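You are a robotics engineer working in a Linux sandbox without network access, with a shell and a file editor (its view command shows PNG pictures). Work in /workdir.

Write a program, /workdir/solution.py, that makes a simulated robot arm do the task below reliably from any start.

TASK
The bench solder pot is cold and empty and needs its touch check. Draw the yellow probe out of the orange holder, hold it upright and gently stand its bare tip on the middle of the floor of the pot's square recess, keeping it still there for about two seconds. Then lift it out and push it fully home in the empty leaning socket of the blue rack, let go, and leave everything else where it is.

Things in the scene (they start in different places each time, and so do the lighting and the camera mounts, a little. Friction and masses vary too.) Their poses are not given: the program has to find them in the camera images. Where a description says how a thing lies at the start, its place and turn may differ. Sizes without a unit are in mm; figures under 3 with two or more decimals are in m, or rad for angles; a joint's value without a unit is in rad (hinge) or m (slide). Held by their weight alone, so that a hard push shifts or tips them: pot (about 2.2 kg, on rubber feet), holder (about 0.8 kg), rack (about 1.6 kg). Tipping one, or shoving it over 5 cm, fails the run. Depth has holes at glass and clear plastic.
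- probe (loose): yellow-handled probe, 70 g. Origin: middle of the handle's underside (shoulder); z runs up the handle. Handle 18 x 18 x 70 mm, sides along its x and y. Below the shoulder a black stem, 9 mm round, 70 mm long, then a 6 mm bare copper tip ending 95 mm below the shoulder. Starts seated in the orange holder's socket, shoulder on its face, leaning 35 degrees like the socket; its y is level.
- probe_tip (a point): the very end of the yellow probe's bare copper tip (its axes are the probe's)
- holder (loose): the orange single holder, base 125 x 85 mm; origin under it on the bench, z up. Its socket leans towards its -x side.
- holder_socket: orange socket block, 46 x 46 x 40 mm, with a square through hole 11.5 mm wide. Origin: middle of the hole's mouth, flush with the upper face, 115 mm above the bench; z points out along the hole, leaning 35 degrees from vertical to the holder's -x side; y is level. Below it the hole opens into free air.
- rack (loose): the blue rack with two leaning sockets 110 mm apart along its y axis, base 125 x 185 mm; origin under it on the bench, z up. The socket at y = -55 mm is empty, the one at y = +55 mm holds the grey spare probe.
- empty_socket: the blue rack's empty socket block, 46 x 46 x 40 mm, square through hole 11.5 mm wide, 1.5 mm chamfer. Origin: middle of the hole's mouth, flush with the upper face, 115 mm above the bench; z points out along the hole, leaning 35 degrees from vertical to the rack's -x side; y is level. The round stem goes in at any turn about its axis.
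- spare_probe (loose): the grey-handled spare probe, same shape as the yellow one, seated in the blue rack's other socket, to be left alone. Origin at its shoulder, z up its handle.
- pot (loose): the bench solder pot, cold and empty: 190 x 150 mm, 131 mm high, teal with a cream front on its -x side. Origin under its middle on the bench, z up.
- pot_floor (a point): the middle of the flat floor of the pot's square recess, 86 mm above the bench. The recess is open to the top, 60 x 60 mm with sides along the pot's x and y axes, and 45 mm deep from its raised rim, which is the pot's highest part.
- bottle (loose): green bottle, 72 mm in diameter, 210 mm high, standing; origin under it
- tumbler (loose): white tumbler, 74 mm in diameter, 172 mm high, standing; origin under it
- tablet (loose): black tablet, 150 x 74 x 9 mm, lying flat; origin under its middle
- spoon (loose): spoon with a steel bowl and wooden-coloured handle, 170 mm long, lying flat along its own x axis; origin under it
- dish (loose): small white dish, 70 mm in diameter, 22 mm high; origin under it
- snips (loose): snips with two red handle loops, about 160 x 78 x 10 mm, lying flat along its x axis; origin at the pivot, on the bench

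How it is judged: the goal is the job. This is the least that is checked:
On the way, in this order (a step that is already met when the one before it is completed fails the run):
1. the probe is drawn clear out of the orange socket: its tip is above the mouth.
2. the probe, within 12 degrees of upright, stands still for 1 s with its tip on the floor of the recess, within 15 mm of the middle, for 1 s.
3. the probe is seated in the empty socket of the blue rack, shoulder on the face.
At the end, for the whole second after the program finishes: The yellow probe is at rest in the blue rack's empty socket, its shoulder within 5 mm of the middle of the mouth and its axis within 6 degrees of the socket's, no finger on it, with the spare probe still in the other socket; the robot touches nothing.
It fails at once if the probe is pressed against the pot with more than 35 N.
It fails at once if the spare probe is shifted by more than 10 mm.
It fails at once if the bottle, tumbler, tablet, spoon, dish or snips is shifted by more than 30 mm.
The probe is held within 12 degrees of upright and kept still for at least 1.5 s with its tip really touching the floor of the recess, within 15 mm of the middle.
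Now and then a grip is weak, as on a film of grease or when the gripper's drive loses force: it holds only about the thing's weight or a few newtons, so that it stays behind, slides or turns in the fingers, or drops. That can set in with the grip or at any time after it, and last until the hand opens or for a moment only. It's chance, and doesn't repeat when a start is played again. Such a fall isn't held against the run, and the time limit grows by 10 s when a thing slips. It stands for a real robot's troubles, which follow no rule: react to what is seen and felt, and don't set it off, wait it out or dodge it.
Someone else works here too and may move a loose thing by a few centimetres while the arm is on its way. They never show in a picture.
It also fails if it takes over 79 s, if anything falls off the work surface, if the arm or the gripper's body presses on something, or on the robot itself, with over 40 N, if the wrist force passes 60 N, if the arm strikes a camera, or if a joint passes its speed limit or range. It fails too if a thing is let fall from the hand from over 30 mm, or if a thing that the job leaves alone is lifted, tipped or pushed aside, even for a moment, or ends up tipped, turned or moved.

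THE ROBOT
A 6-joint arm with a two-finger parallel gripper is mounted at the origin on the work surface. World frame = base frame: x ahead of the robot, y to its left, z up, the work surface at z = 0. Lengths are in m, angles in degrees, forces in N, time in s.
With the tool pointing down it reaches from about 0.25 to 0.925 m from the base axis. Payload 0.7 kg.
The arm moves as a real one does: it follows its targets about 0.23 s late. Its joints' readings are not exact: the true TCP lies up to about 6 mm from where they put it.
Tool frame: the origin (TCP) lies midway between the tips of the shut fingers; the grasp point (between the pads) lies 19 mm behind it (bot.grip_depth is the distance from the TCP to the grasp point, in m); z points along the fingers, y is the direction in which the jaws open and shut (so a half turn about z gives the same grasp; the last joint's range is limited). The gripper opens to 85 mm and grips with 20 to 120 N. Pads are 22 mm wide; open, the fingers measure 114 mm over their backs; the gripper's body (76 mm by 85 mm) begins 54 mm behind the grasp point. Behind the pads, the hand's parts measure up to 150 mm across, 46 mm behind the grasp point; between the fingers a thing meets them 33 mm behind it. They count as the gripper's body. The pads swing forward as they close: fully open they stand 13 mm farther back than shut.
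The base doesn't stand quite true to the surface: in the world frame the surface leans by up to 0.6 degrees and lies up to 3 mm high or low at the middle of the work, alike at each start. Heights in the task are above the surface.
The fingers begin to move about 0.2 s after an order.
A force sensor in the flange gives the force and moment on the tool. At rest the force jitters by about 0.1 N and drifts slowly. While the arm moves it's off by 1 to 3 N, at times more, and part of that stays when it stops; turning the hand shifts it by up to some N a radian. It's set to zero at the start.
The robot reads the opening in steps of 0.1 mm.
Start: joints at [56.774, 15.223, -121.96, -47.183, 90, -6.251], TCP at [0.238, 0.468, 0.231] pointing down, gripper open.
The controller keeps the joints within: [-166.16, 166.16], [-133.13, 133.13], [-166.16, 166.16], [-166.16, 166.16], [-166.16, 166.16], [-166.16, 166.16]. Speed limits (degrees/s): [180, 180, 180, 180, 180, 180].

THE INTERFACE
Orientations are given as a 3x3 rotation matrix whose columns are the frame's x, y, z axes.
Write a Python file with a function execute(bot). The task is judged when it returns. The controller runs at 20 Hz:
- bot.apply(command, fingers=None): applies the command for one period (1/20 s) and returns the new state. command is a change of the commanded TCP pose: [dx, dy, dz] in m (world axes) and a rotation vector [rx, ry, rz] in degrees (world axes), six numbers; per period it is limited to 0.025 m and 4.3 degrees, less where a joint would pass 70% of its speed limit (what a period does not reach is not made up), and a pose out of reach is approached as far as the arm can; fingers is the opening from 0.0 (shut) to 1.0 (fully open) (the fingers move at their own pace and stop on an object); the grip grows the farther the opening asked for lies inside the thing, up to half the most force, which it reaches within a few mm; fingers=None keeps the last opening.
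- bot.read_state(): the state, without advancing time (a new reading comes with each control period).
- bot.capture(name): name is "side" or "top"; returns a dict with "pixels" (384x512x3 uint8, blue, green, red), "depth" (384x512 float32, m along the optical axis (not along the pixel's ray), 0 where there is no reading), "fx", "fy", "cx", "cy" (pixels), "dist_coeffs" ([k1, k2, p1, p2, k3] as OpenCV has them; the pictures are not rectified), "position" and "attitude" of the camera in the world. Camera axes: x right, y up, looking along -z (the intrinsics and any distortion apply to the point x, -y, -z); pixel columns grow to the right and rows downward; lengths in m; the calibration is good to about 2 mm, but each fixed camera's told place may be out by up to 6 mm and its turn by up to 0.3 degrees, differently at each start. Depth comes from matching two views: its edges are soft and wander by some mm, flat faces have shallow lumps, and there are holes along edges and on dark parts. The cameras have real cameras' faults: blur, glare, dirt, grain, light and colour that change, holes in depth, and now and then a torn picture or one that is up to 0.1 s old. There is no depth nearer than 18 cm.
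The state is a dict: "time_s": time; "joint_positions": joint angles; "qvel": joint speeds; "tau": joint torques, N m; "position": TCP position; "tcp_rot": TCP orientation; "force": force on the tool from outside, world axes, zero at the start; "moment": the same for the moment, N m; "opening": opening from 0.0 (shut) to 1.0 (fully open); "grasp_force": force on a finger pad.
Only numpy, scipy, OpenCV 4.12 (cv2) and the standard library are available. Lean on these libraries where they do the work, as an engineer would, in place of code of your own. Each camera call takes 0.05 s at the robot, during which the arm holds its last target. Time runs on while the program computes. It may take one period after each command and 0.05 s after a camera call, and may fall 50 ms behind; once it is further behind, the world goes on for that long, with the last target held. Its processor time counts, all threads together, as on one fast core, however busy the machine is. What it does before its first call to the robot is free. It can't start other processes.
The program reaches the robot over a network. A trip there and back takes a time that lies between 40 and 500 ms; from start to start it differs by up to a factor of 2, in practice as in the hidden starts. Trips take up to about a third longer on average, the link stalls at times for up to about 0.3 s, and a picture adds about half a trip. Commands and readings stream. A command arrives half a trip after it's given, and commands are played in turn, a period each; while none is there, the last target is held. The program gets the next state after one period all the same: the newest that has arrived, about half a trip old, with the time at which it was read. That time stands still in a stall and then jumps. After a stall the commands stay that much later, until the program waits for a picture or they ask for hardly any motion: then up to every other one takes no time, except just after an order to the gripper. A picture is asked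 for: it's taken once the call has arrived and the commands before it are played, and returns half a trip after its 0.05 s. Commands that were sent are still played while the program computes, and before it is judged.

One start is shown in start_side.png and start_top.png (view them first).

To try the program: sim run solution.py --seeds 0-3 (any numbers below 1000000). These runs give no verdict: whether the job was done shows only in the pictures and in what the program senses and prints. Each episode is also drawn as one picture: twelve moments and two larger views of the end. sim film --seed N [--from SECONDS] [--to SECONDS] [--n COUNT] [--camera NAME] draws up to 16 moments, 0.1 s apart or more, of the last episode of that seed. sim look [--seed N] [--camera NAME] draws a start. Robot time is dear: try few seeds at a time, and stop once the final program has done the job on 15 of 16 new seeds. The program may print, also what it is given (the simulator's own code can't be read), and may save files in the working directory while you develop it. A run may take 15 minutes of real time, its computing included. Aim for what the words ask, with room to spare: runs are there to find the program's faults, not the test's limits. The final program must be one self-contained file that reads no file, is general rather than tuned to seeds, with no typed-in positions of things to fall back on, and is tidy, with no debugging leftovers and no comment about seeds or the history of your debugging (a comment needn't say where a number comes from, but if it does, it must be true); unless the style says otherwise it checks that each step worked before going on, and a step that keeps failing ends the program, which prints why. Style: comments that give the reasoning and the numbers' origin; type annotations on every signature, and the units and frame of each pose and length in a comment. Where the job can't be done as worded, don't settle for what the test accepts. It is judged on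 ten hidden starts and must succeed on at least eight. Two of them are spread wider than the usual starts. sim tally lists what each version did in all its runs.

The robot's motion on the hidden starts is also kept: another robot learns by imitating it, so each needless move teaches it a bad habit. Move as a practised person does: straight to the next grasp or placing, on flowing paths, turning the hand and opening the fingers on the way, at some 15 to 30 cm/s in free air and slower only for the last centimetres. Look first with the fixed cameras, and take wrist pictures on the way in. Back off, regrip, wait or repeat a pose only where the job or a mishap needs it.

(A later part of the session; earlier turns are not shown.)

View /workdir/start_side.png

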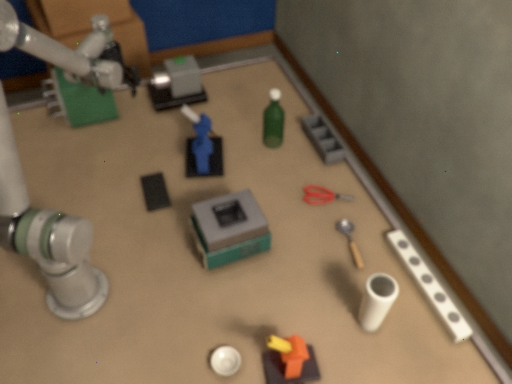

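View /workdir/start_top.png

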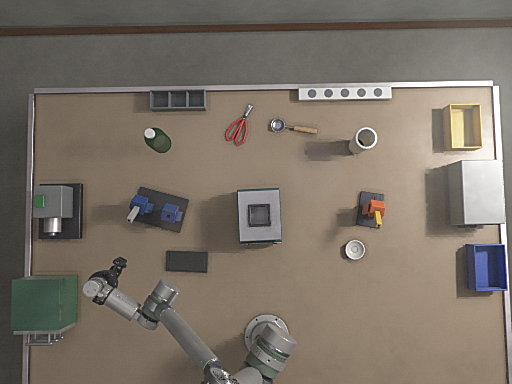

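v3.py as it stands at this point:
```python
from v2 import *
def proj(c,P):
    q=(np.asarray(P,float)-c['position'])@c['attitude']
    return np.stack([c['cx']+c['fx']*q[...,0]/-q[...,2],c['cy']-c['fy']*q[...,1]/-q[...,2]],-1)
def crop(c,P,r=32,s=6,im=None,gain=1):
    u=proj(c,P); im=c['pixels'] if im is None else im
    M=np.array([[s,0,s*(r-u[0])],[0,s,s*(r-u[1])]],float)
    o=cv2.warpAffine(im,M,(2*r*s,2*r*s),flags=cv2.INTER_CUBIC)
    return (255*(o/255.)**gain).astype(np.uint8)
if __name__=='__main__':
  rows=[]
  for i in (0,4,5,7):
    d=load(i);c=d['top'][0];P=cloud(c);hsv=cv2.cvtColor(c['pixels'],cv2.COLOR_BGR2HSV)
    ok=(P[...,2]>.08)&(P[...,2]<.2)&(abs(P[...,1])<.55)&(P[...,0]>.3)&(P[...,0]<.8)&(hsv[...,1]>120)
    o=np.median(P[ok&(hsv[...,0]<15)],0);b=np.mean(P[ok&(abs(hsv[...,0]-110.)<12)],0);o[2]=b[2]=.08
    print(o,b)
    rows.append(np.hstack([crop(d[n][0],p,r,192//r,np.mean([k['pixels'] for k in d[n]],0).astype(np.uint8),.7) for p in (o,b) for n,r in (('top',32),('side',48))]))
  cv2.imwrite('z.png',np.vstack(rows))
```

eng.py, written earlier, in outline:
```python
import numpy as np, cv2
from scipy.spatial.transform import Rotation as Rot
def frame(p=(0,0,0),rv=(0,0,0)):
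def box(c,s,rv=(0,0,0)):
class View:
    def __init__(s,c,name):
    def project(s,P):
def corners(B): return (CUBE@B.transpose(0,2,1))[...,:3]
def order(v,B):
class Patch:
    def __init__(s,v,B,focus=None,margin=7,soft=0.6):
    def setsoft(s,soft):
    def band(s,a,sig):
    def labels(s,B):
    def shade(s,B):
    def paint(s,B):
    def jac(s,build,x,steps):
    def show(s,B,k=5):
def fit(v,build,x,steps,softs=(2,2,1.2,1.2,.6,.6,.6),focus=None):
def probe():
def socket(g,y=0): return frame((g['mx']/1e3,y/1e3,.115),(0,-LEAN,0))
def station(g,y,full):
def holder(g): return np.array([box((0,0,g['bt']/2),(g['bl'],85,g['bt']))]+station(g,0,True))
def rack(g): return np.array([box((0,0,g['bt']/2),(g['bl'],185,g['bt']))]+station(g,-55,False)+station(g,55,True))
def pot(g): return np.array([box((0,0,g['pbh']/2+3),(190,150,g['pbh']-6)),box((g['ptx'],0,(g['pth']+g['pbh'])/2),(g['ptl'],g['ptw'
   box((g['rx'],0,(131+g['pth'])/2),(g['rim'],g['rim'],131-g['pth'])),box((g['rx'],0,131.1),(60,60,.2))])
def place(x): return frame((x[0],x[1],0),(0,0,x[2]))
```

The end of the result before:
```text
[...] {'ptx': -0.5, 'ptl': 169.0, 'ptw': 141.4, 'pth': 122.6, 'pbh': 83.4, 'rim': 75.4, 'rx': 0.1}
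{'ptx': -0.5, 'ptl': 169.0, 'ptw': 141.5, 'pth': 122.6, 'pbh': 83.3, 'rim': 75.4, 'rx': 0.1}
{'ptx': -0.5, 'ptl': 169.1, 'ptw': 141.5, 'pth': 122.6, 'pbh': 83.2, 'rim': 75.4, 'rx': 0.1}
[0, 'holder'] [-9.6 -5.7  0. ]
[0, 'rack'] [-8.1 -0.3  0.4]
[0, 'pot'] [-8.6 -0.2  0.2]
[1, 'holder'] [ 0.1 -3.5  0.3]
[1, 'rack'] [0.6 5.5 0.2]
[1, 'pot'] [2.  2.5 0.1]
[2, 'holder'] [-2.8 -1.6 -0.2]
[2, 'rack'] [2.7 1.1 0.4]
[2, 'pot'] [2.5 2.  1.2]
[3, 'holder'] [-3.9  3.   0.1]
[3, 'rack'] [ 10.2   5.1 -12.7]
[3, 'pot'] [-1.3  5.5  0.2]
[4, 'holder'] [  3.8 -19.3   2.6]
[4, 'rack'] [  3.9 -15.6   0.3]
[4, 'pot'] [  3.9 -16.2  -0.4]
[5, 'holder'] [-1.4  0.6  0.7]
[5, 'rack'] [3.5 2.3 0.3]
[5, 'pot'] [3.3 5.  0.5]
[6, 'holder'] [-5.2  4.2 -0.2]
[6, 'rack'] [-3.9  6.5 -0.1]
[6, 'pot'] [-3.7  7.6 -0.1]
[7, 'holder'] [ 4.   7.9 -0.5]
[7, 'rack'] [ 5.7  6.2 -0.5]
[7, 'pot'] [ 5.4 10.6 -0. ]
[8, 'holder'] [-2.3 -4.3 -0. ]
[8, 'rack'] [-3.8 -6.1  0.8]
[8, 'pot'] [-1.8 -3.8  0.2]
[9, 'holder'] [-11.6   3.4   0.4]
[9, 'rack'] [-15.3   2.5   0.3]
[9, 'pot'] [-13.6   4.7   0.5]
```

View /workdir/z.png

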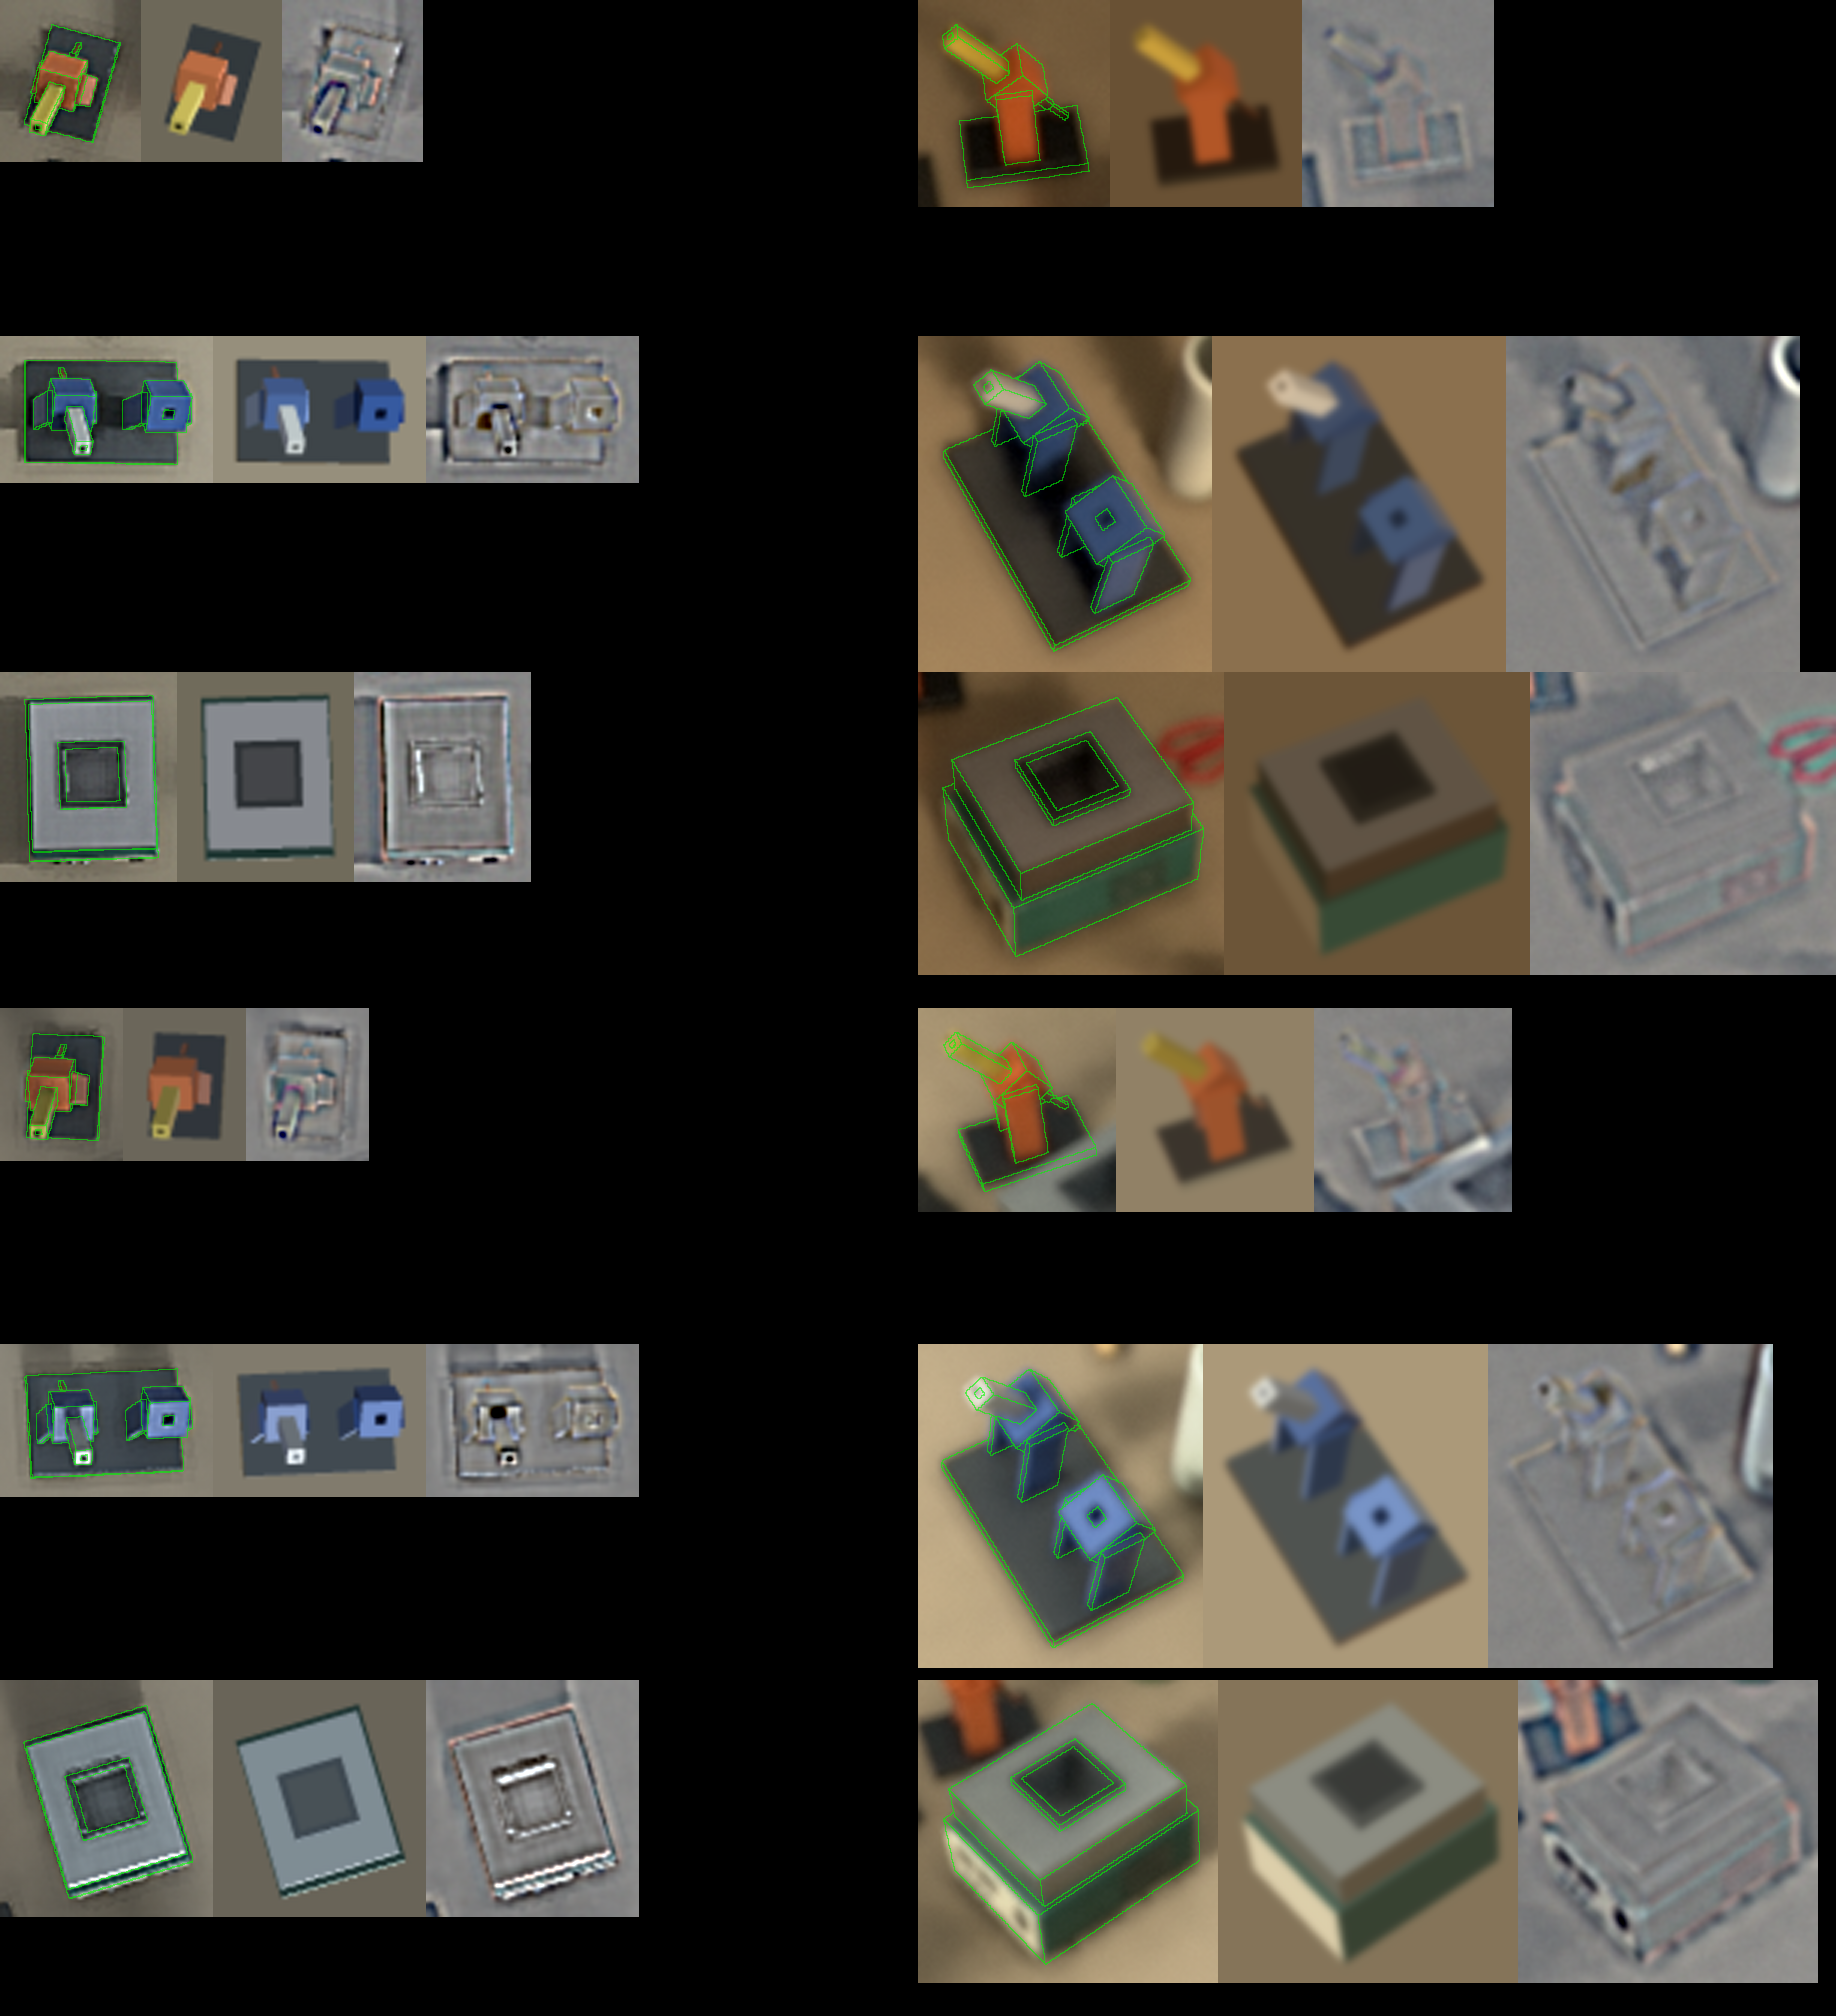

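```bash
cd /workdir; sed -i "s/^G=dict.*/G=dict(bt=12,mx=-12,cw=36,ct=6,cx=-3.7,ch=106,cy=26,hole=11.5,bl=125,lean=38.6,ptx=0,ptl=170,ptw=142,pth=123,pbh=84,rim=76,rx=0)/" eng.py
(cat eng.py; sed -n '/^def cloud/,/return P@/p' v2.py; sed -n '/^def coarse/,/^mods/p' cal.py; cat <<'E'
import pickle,time
def execute(bot):
    log=[];shots=[]
    s=bot.read_state();cmd=frame(s['position']);cmd[:3,:3]=s['tcp_rot']
    def step(T,f=None):
        nonlocal cmd
        d=np.r_[T[:3,3]-cmd[:3,3],Rot.from_matrix(T[:3,:3]@cmd[:3,:3].T).as_rotvec(degrees=True)]
        s=bot.apply(d,f);cmd=T.copy();log.append((cmd,s));return s
    def move(T,dur,f=None):
        A=cmd.copy();rv=Rot.from_matrix(T[:3,:3]@A[:3,:3].T).as_rotvec();n=int(dur*20)
        for i in range(1,n+1):
            t=i/n;t=t*t*(3-2*t);M=frame(A[:3,3]+t*(T[:3,3]-A[:3,3]),rv*t);M[:3,:3]=M[:3,:3]@A[:3,:3];step(M,f)
    def wait(t,f=None):
        for i in range(int(t*20)):step(cmd,f)
    def shot(tag):
        shots.append((tag,bot.capture('top'),bot.capture('side'),step(cmd)))
        s=shots[-1][3];print(tag,s['time_s'],np.round(s['joint_positions']),np.round((s['position']-cmd[:3,3])*1e3,2),s['force'].round(2),s['opening'],s['grasp_force'])
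    shot('start');co=coarse(shots[0][1]);X={}
    for k in mods:
        B=mods[k](G);X[k]=fit(View(shots[0][1],'top'),lambda x:place(x)@B,co[k],ST,(3,3,3,2,2,2,1.2,1.2,.6,.6,.6))[0]
    FL=frame(rv=(np.pi,0,0))
    M=place(X['holder'])@socket(G)
    at=lambda M,h:M@frame((0,0,h))@FL
    for i,(p,yaw,lean) in enumerate([((.38,.4,.24),0,35),((.36,.05,.27),-20,35),((.38,-.15,.27),20,35),((.38,-.35,.27),0,35),((.40,-.15,.3),0,0),((.40,.1,.3),-40,20)]):
        move(frame(p,(0,0,np.radians(yaw)))@frame(rv=(0,-np.radians(lean),0))@FL,1.6,.55);wait(.6);shot(f'free{i}')
    move(at(M,.095),1.6);wait(.6);shot('hover')
    move(at(M,.028),1);wait(.6);shot('around')
    for f in np.linspace(.5,.1,30):step(cmd,f)
    wait(.6,0);shot('closed')
    move(at(M,.028+.125),1.5);wait(.6);shot('out')
    Pt=place(X['pot'])
    move(at(Pt,.131+.123+.03),2);wait(.6);shot('overpot')
    move(at(Pt,.086+.123+.015),1);wait(.6);f0=log[-1][1]['force']
    for i in range(120):
        s=step(frame((0,0,-.00025))@cmd)
        if s['force'][2]-f0[2]>2:break
    wait(1);shot('touch')
    move(at(Pt,.131+.123+.04),1)
    K=place(X['rack'])@socket(G,-55)
    move(at(K,.123+.07),2.5);wait(.6);shot('pre70')
    move(at(K,.123+.03),.6);wait(.6);shot('pre30')
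    move(at(K,.123+.012),.6);wait(.6);shot('pre12')
    pickle.dump((X,shots,log),open('/workdir/data/e%d.pkl'%(X['holder'][0]*1e3),'wb'))
E
) > exp1.py; sim run exp1.py --seeds 5; sim run exp1.py --seeds 7;  ls data pics
```

```text
seed 5: ran (45.33 s, 0.1 s of it while the program computed)
  peaks (forces smoothed over 0.04 s; joint_speed as a share of its limit): {'wrist_N': 6.44, 'joint_speed': 0.42}
  printed:
    start 0.425 [  57.   15. -122.  -47.   90.   -6.] [-0. -0. -0.] [ 0.09 -0.03  0.15] 0.9998360655737705 0.0
    free0 3.025 [  50.   25. -134.  -93.   64.   45.] [0.18 0.29 0.58] [-0.83 -0.85  0.34] 0.5499765807962529 0.0
    free1 5.5333 [   8.   13. -166. -121.   74.   24.] [0.15 0.38 0.49] [ 0.62 -0.17  0.01] 0.5499765807962529 0.0
    free2 8.0333 [ -45.    2. -152.  -80.  121.  -60.] [7.94 2.38 7.91] [-1.5  -1.21 -0.27] 0.5499765807962529 0.0
    free3 10.5333 [ -60.   14. -137.  -80.  120.  -55.] [8.   2.3  8.01] [-0.04 -0.37 -0.37] 0.5499765807962529 0.0
    free4 13.0333 [ -27.   -3. -126.  -33.   90.  -27.] [7.95 2.19 7.95] [ 3.05 -1.41  0.04] 0.5499765807962529 0.0
    free5 15.5833 [  14.   -4. -138.  -55.   74.   53.] [7.96 2.18 7.97] [ 1.96 -1.65  0.44] 0.5499765807962529 0.0
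    hover 18.075 [  22.   35. -149. -125.   75.   22.] [8.07 2.26 8.13] [-0.15 -1.1  -0.24] 0.5499765807962529 0.0
    around 19.9917 [  20.   46. -143. -132.   76.   20.] [7.98 2.27 8.04] [-0.02 -1.2   0.75] 0.5499765807962529 0.0
    closed 22.3833 [  20.   46. -143. -132.   76.   20.] [8.94 2.12 9.26] [ 1.24 -2.08  4.52] 0.009344262295081968 26.226071314886212
    out 24.7833 [  25.   22. -151. -115.   74.   25.] [8.   2.24 7.92] [-0.47 -1.01 -0.27] 0.0 0.0
    overpot 27.675 [-15.  21. -99. -30.  90.  -1.] [7.92 2.35 7.99] [ 3.35 -1.27  0.14] 0.0 0.0
    touch 36.6 [ -15.   28. -106.  -44.   90.   -1.] [7.99 2.28 8.01] [ 3.56 -1.37  0.43] 0.0 0.0
    pre70 41.0 [ -65.   21. -117.  -59.  123.  -71.] [8.11 2.49 8.05] [-1.02 -0.95  0.64] 0.0 0.0
    pre30 42.4833 [ -63.   26. -118.  -66.  123.  -68.] [7.96 2.22 8.07] [-1.36 -1.31  0.27] 0.0 0.0
    pre12 43.9833 [ -62.   28. -118.  -69.  123.  -67.] [7.97 2.25 8.02] [-1.18 -1.02  0.52] 0.0 0.0
seed 5 drawn, picture: /workdir/pics/film_11_5.png
1 run
seed 7: ran (46.77 s, 0.14 s of it while the program computed)
  peaks (forces smoothed over 0.04 s; joint_speed as a share of its limit): {'wrist_N': 6.97, 'joint_speed': 0.42}
  printed:
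    start 0.35 [  57.   15. -122.  -47.   90.   -6.] [-0. -0. -0.] [0.15 0.11 0.06] 0.9998360655737705 0.0
    free0 3.025 [  50.   25. -134.  -93.   64.   45.] [0.18 0.3  0.61] [-1.6  -2.19  1.18] 0.5499765807962529 0.0
    free1 5.6083 [   8.   13. -166. -121.   74.   24.] [0.15 0.32 0.5 ] [-2.54 -2.42  0.62] 0.5499765807962529 0.0
    free2 8.1917 [ -45.    2. -152.  -80.  121.  -60.] [7.95 2.36 7.94] [-1.6  -2.05  0.8 ] 0.5499765807962529 0.0
    free3 10.7833 [ -60.   14. -137.  -80.  120.  -55.] [7.99 2.28 8.01] [-1.91 -2.24  0.53] 0.5499765807962529 0.0
    free4 13.3667 [ -27.   -3. -126.  -33.   90.  -27.] [7.89 2.07 7.91] [-0.3  -3.26  0.27] 0.5499765807962529 0.0
    free5 15.975 [  14.   -4. -138.  -55.   74.   53.] [7.95 2.19 7.97] [-2.69 -3.54  0.85] 0.5499765807962529 0.0
    hover 18.5583 [  11.   36. -147. -128.   91.   -2.] [7.98 2.24 8.06] [-1.87 -2.54  1.11] 0.5499765807962529 0.0
    around 20.5583 [  12.   47. -140. -132.   91.   -1.] [7.99 2.27 8.03] [-1.51 -2.69  1.22] 0.5499765807962529 0.0
    closed 23.0583 [  12.   47. -140. -132.   91.   -1.] [9.23 2.49 9.8 ] [ 0.17 -2.15  7.51] 0.0026697892271662763 11.498416336253285
    out 25.5583 [  11.   25. -151. -120.   91.   -2.] [8.   2.23 7.95] [-0.98 -2.45  1.41] 0.0 0.0
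    overpot 28.55 [ -12.   10. -115.  -35.   90.   -3.] [7.94 2.31 7.96] [-0.79 -2.85  0.25] 0.0 0.0
    touch 37.5333 [ -12.   19. -123.  -52.   90.   -3.] [7.97 2.27 8.  ] [-0.54 -3.19  0.18] 0.0 0.0
    pre70 42.0083 [ -71.    2. -152.  -82.  120.  -57.] [8.01 2.29 8.  ] [-2.06 -2.46  0.76] 0.0 0.0
    pre30 43.7833 [ -68.   13. -153.  -96.  119.  -54.] [7.98 2.27 8.02] [-2.47 -2.66  0.69] 0.0 0.0
    pre12 45.3833 [ -66.   18. -154. -102.  119.  -52.] [7.97 2.25 8.03] [-2.29 -2.88  0.79] 0.0 0.0
seed 7 drawn, picture: /workdir/pics/film_12_7.png
1 run
data:
e514.pkl
e549.pkl
g0.pkl
g1.pkl
g2.pkl
g3.pkl
g4.pkl
g5.pkl
g6.pkl
g7.pkl
g8.pkl
g9.pkl

pics:
film_11_5.png
film_12_7.png
look_1.png
```

View /workdir/pics/film_11_5.png

```bash
cd /workdir; cat > v5.py <<'E'
from v3 import *
from eng import mosaic
X,shots,log=pickle.load(open(sys.argv[1],'rb'))
ims=[]
for tag,t,s,st in shots:
    if tag in sys.argv[2:]:
        ims+=[crop(t,st['position'],32,6,gain=.7),crop(s,st['position'],48,4,gain=.7)]
cv2.imwrite('z.png',mosaic(ims,4))
for c,s in log:
    if 20<s['time_s']<23: print(s['time_s'],round(s['opening'],3),round(s['grasp_force'],1),s['force'].round(1))
E
python3 v5.py data/e514.pkl free0 free1 free2 free3 free4 hover around closed
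```

View /workdir/z.png

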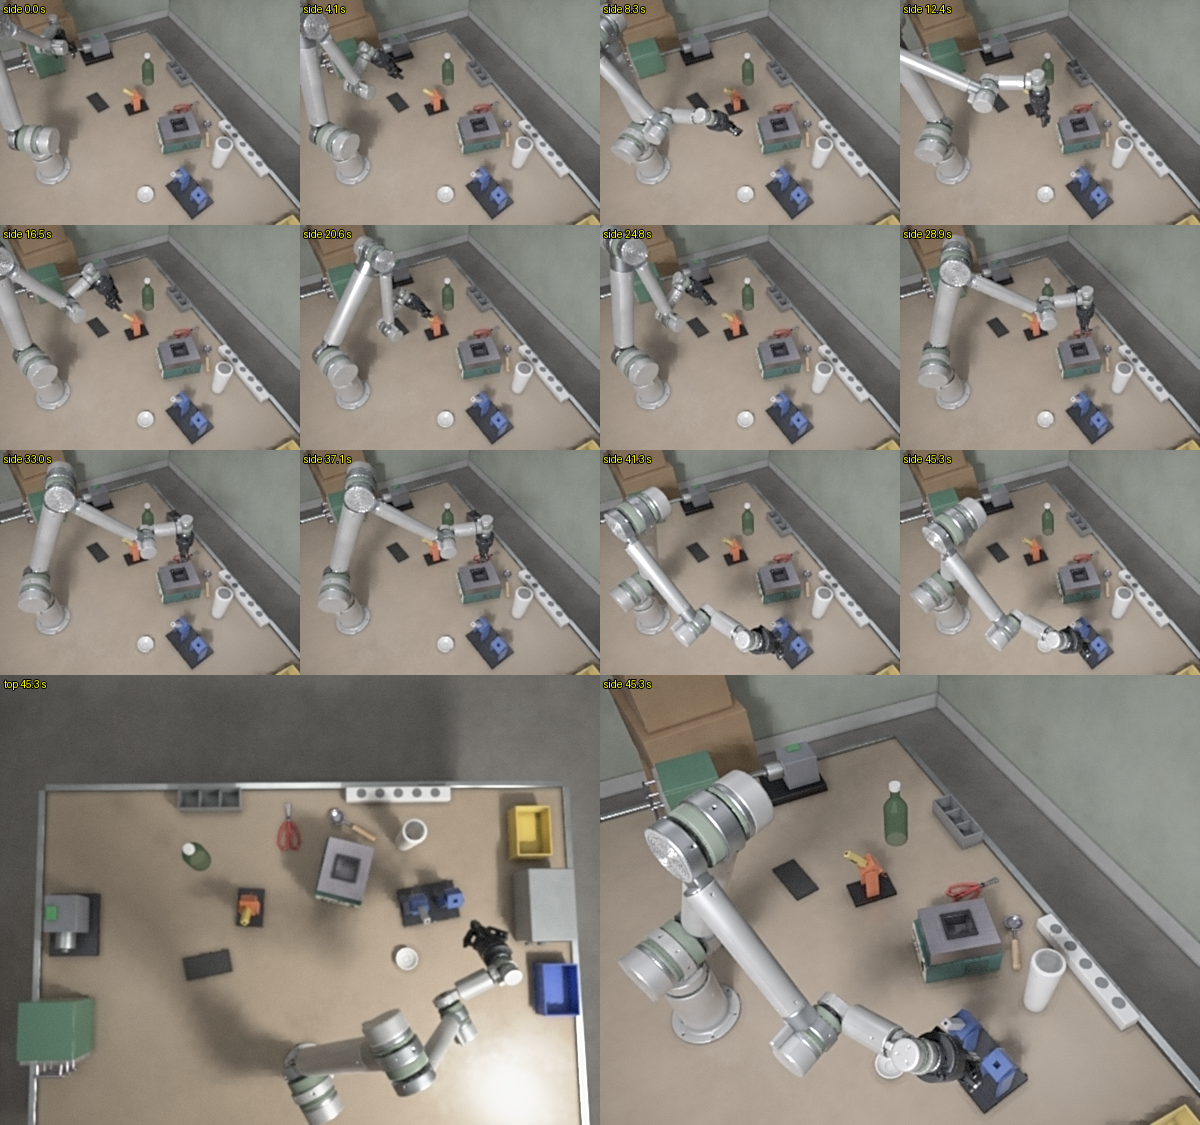

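```text
20.0417 0.55 0.0 [-0.  -1.1  0.6]
20.0833 0.55 0.0 [ 0.2 -1.2  0.5]
20.1333 0.55 0.0 [-0.  -0.9  0.7]
20.1917 0.55 0.0 [-0.1 -1.   0.7]
20.2333 0.55 0.0 [-0.  -1.1  0.6]
20.2833 0.503 0.0 [-0.2 -1.1  0.6]
20.3417 0.481 0.0 [ 0.  -1.   0.6]
20.3833 0.473 0.0 [-0.  -1.   0.6]
20.4333 0.459 0.0 [-0.1 -1.   0.6]
20.4833 0.446 0.0 [ 0.  -0.8  0.7]
20.5333 0.431 0.0 [-0.1 -1.1  0.7]
20.5833 0.418 0.0 [-0.1 -0.9  0.6]
20.6333 0.404 0.0 [-0.  -1.   0.8]
20.6917 0.39 0.0 [ 0.  -1.3  0.5]
20.7333 0.376 0.0 [-0.2 -1.   0.6]
20.7833 0.363 0.0 [-0.2 -1.1  0.6]
20.8417 0.348 0.0 [ 0.1 -1.   0.6]
20.8833 0.335 0.0 [-0.1 -1.3  0.6]
20.9417 0.322 0.0 [-0.1 -0.9  0.7]
20.9917 0.307 0.0 [-0.1 -1.1  0.9]
21.0333 0.294 0.0 [ 0.  -0.9  0.7]
21.0833 0.28 0.0 [-0.2 -0.8  0.8]
21.1333 0.266 0.1 [ 0.  -1.6  0.8]
21.1917 0.252 0.1 [ 0.  -1.3  0.9]
21.2333 0.239 0.1 [ 0.1 -1.5  0.8]
21.2833 0.224 0.1 [ 0.2 -1.4  1. ]
21.3417 0.211 0.6 [ 0.2 -1.2  1.1]
21.3833 0.198 0.4 [ 0.2 -1.   1.2]
21.4417 0.183 0.5 [ 0.3 -1.6  1.5]
21.4917 0.17 0.8 [-0.2 -1.6  2.3]
21.5333 0.156 1.3 [-0.3 -1.7  2.8]
21.5833 0.143 1.7 [-0.3 -2.4  3.3]
21.6333 0.129 2.2 [ 0.1 -3.4  3.7]
21.6833 0.115 2.5 [-0.5 -2.9  4.2]
21.7333 0.101 3.3 [-0.3 -3.4  4.4]
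21.7917 0.033 16.2 [ 2.1 -3.2  6.8]
21.8333 0.009 25.6 [ 1.3 -2.1  5.6]
21.8917 0.009 26.2 [ 1.3 -2.1  4.7]
21.9333 0.009 26.2 [ 1.2 -2.1  4.8]
21.9833 0.009 26.2 [ 1.4 -2.2  4.5]
22.0333 0.009 26.2 [ 1.1 -2.   4.8]
22.0833 0.009 26.2 [ 1.3 -2.1  4.4]
22.3833 0.009 26.2 [ 1.2 -2.1  4.5]
22.4333 0.009 26.2 [ 1.1 -1.9  4.8]
22.4833 0.009 26.2 [ 1.3 -2.   4.7]
22.5333 0.009 26.2 [ 1.2 -1.9  4.7]
22.5917 0.009 26.2 [ 1.1 -2.1  4.8]
22.6333 0.009 26.2 [ 1.4 -2.3  4.7]
22.6833 0.009 26.2 [ 1.1 -2.   4.6]
22.7333 0.008 25.6 [ 2.6 -1.8  1.7]
22.7833 0.008 24.5 [ 1.8 -0.5 -0.9]
22.8333 0.008 24.5 [ 0.8 -1.  -1.5]
22.8833 0.008 24.3 [ 0.5 -0.9 -1.6]
22.9417 0.001 3.1 [ 0.3 -1.  -1.9]
22.9833 0.001 3.1 [ 0.5 -0.6 -1.8]
```

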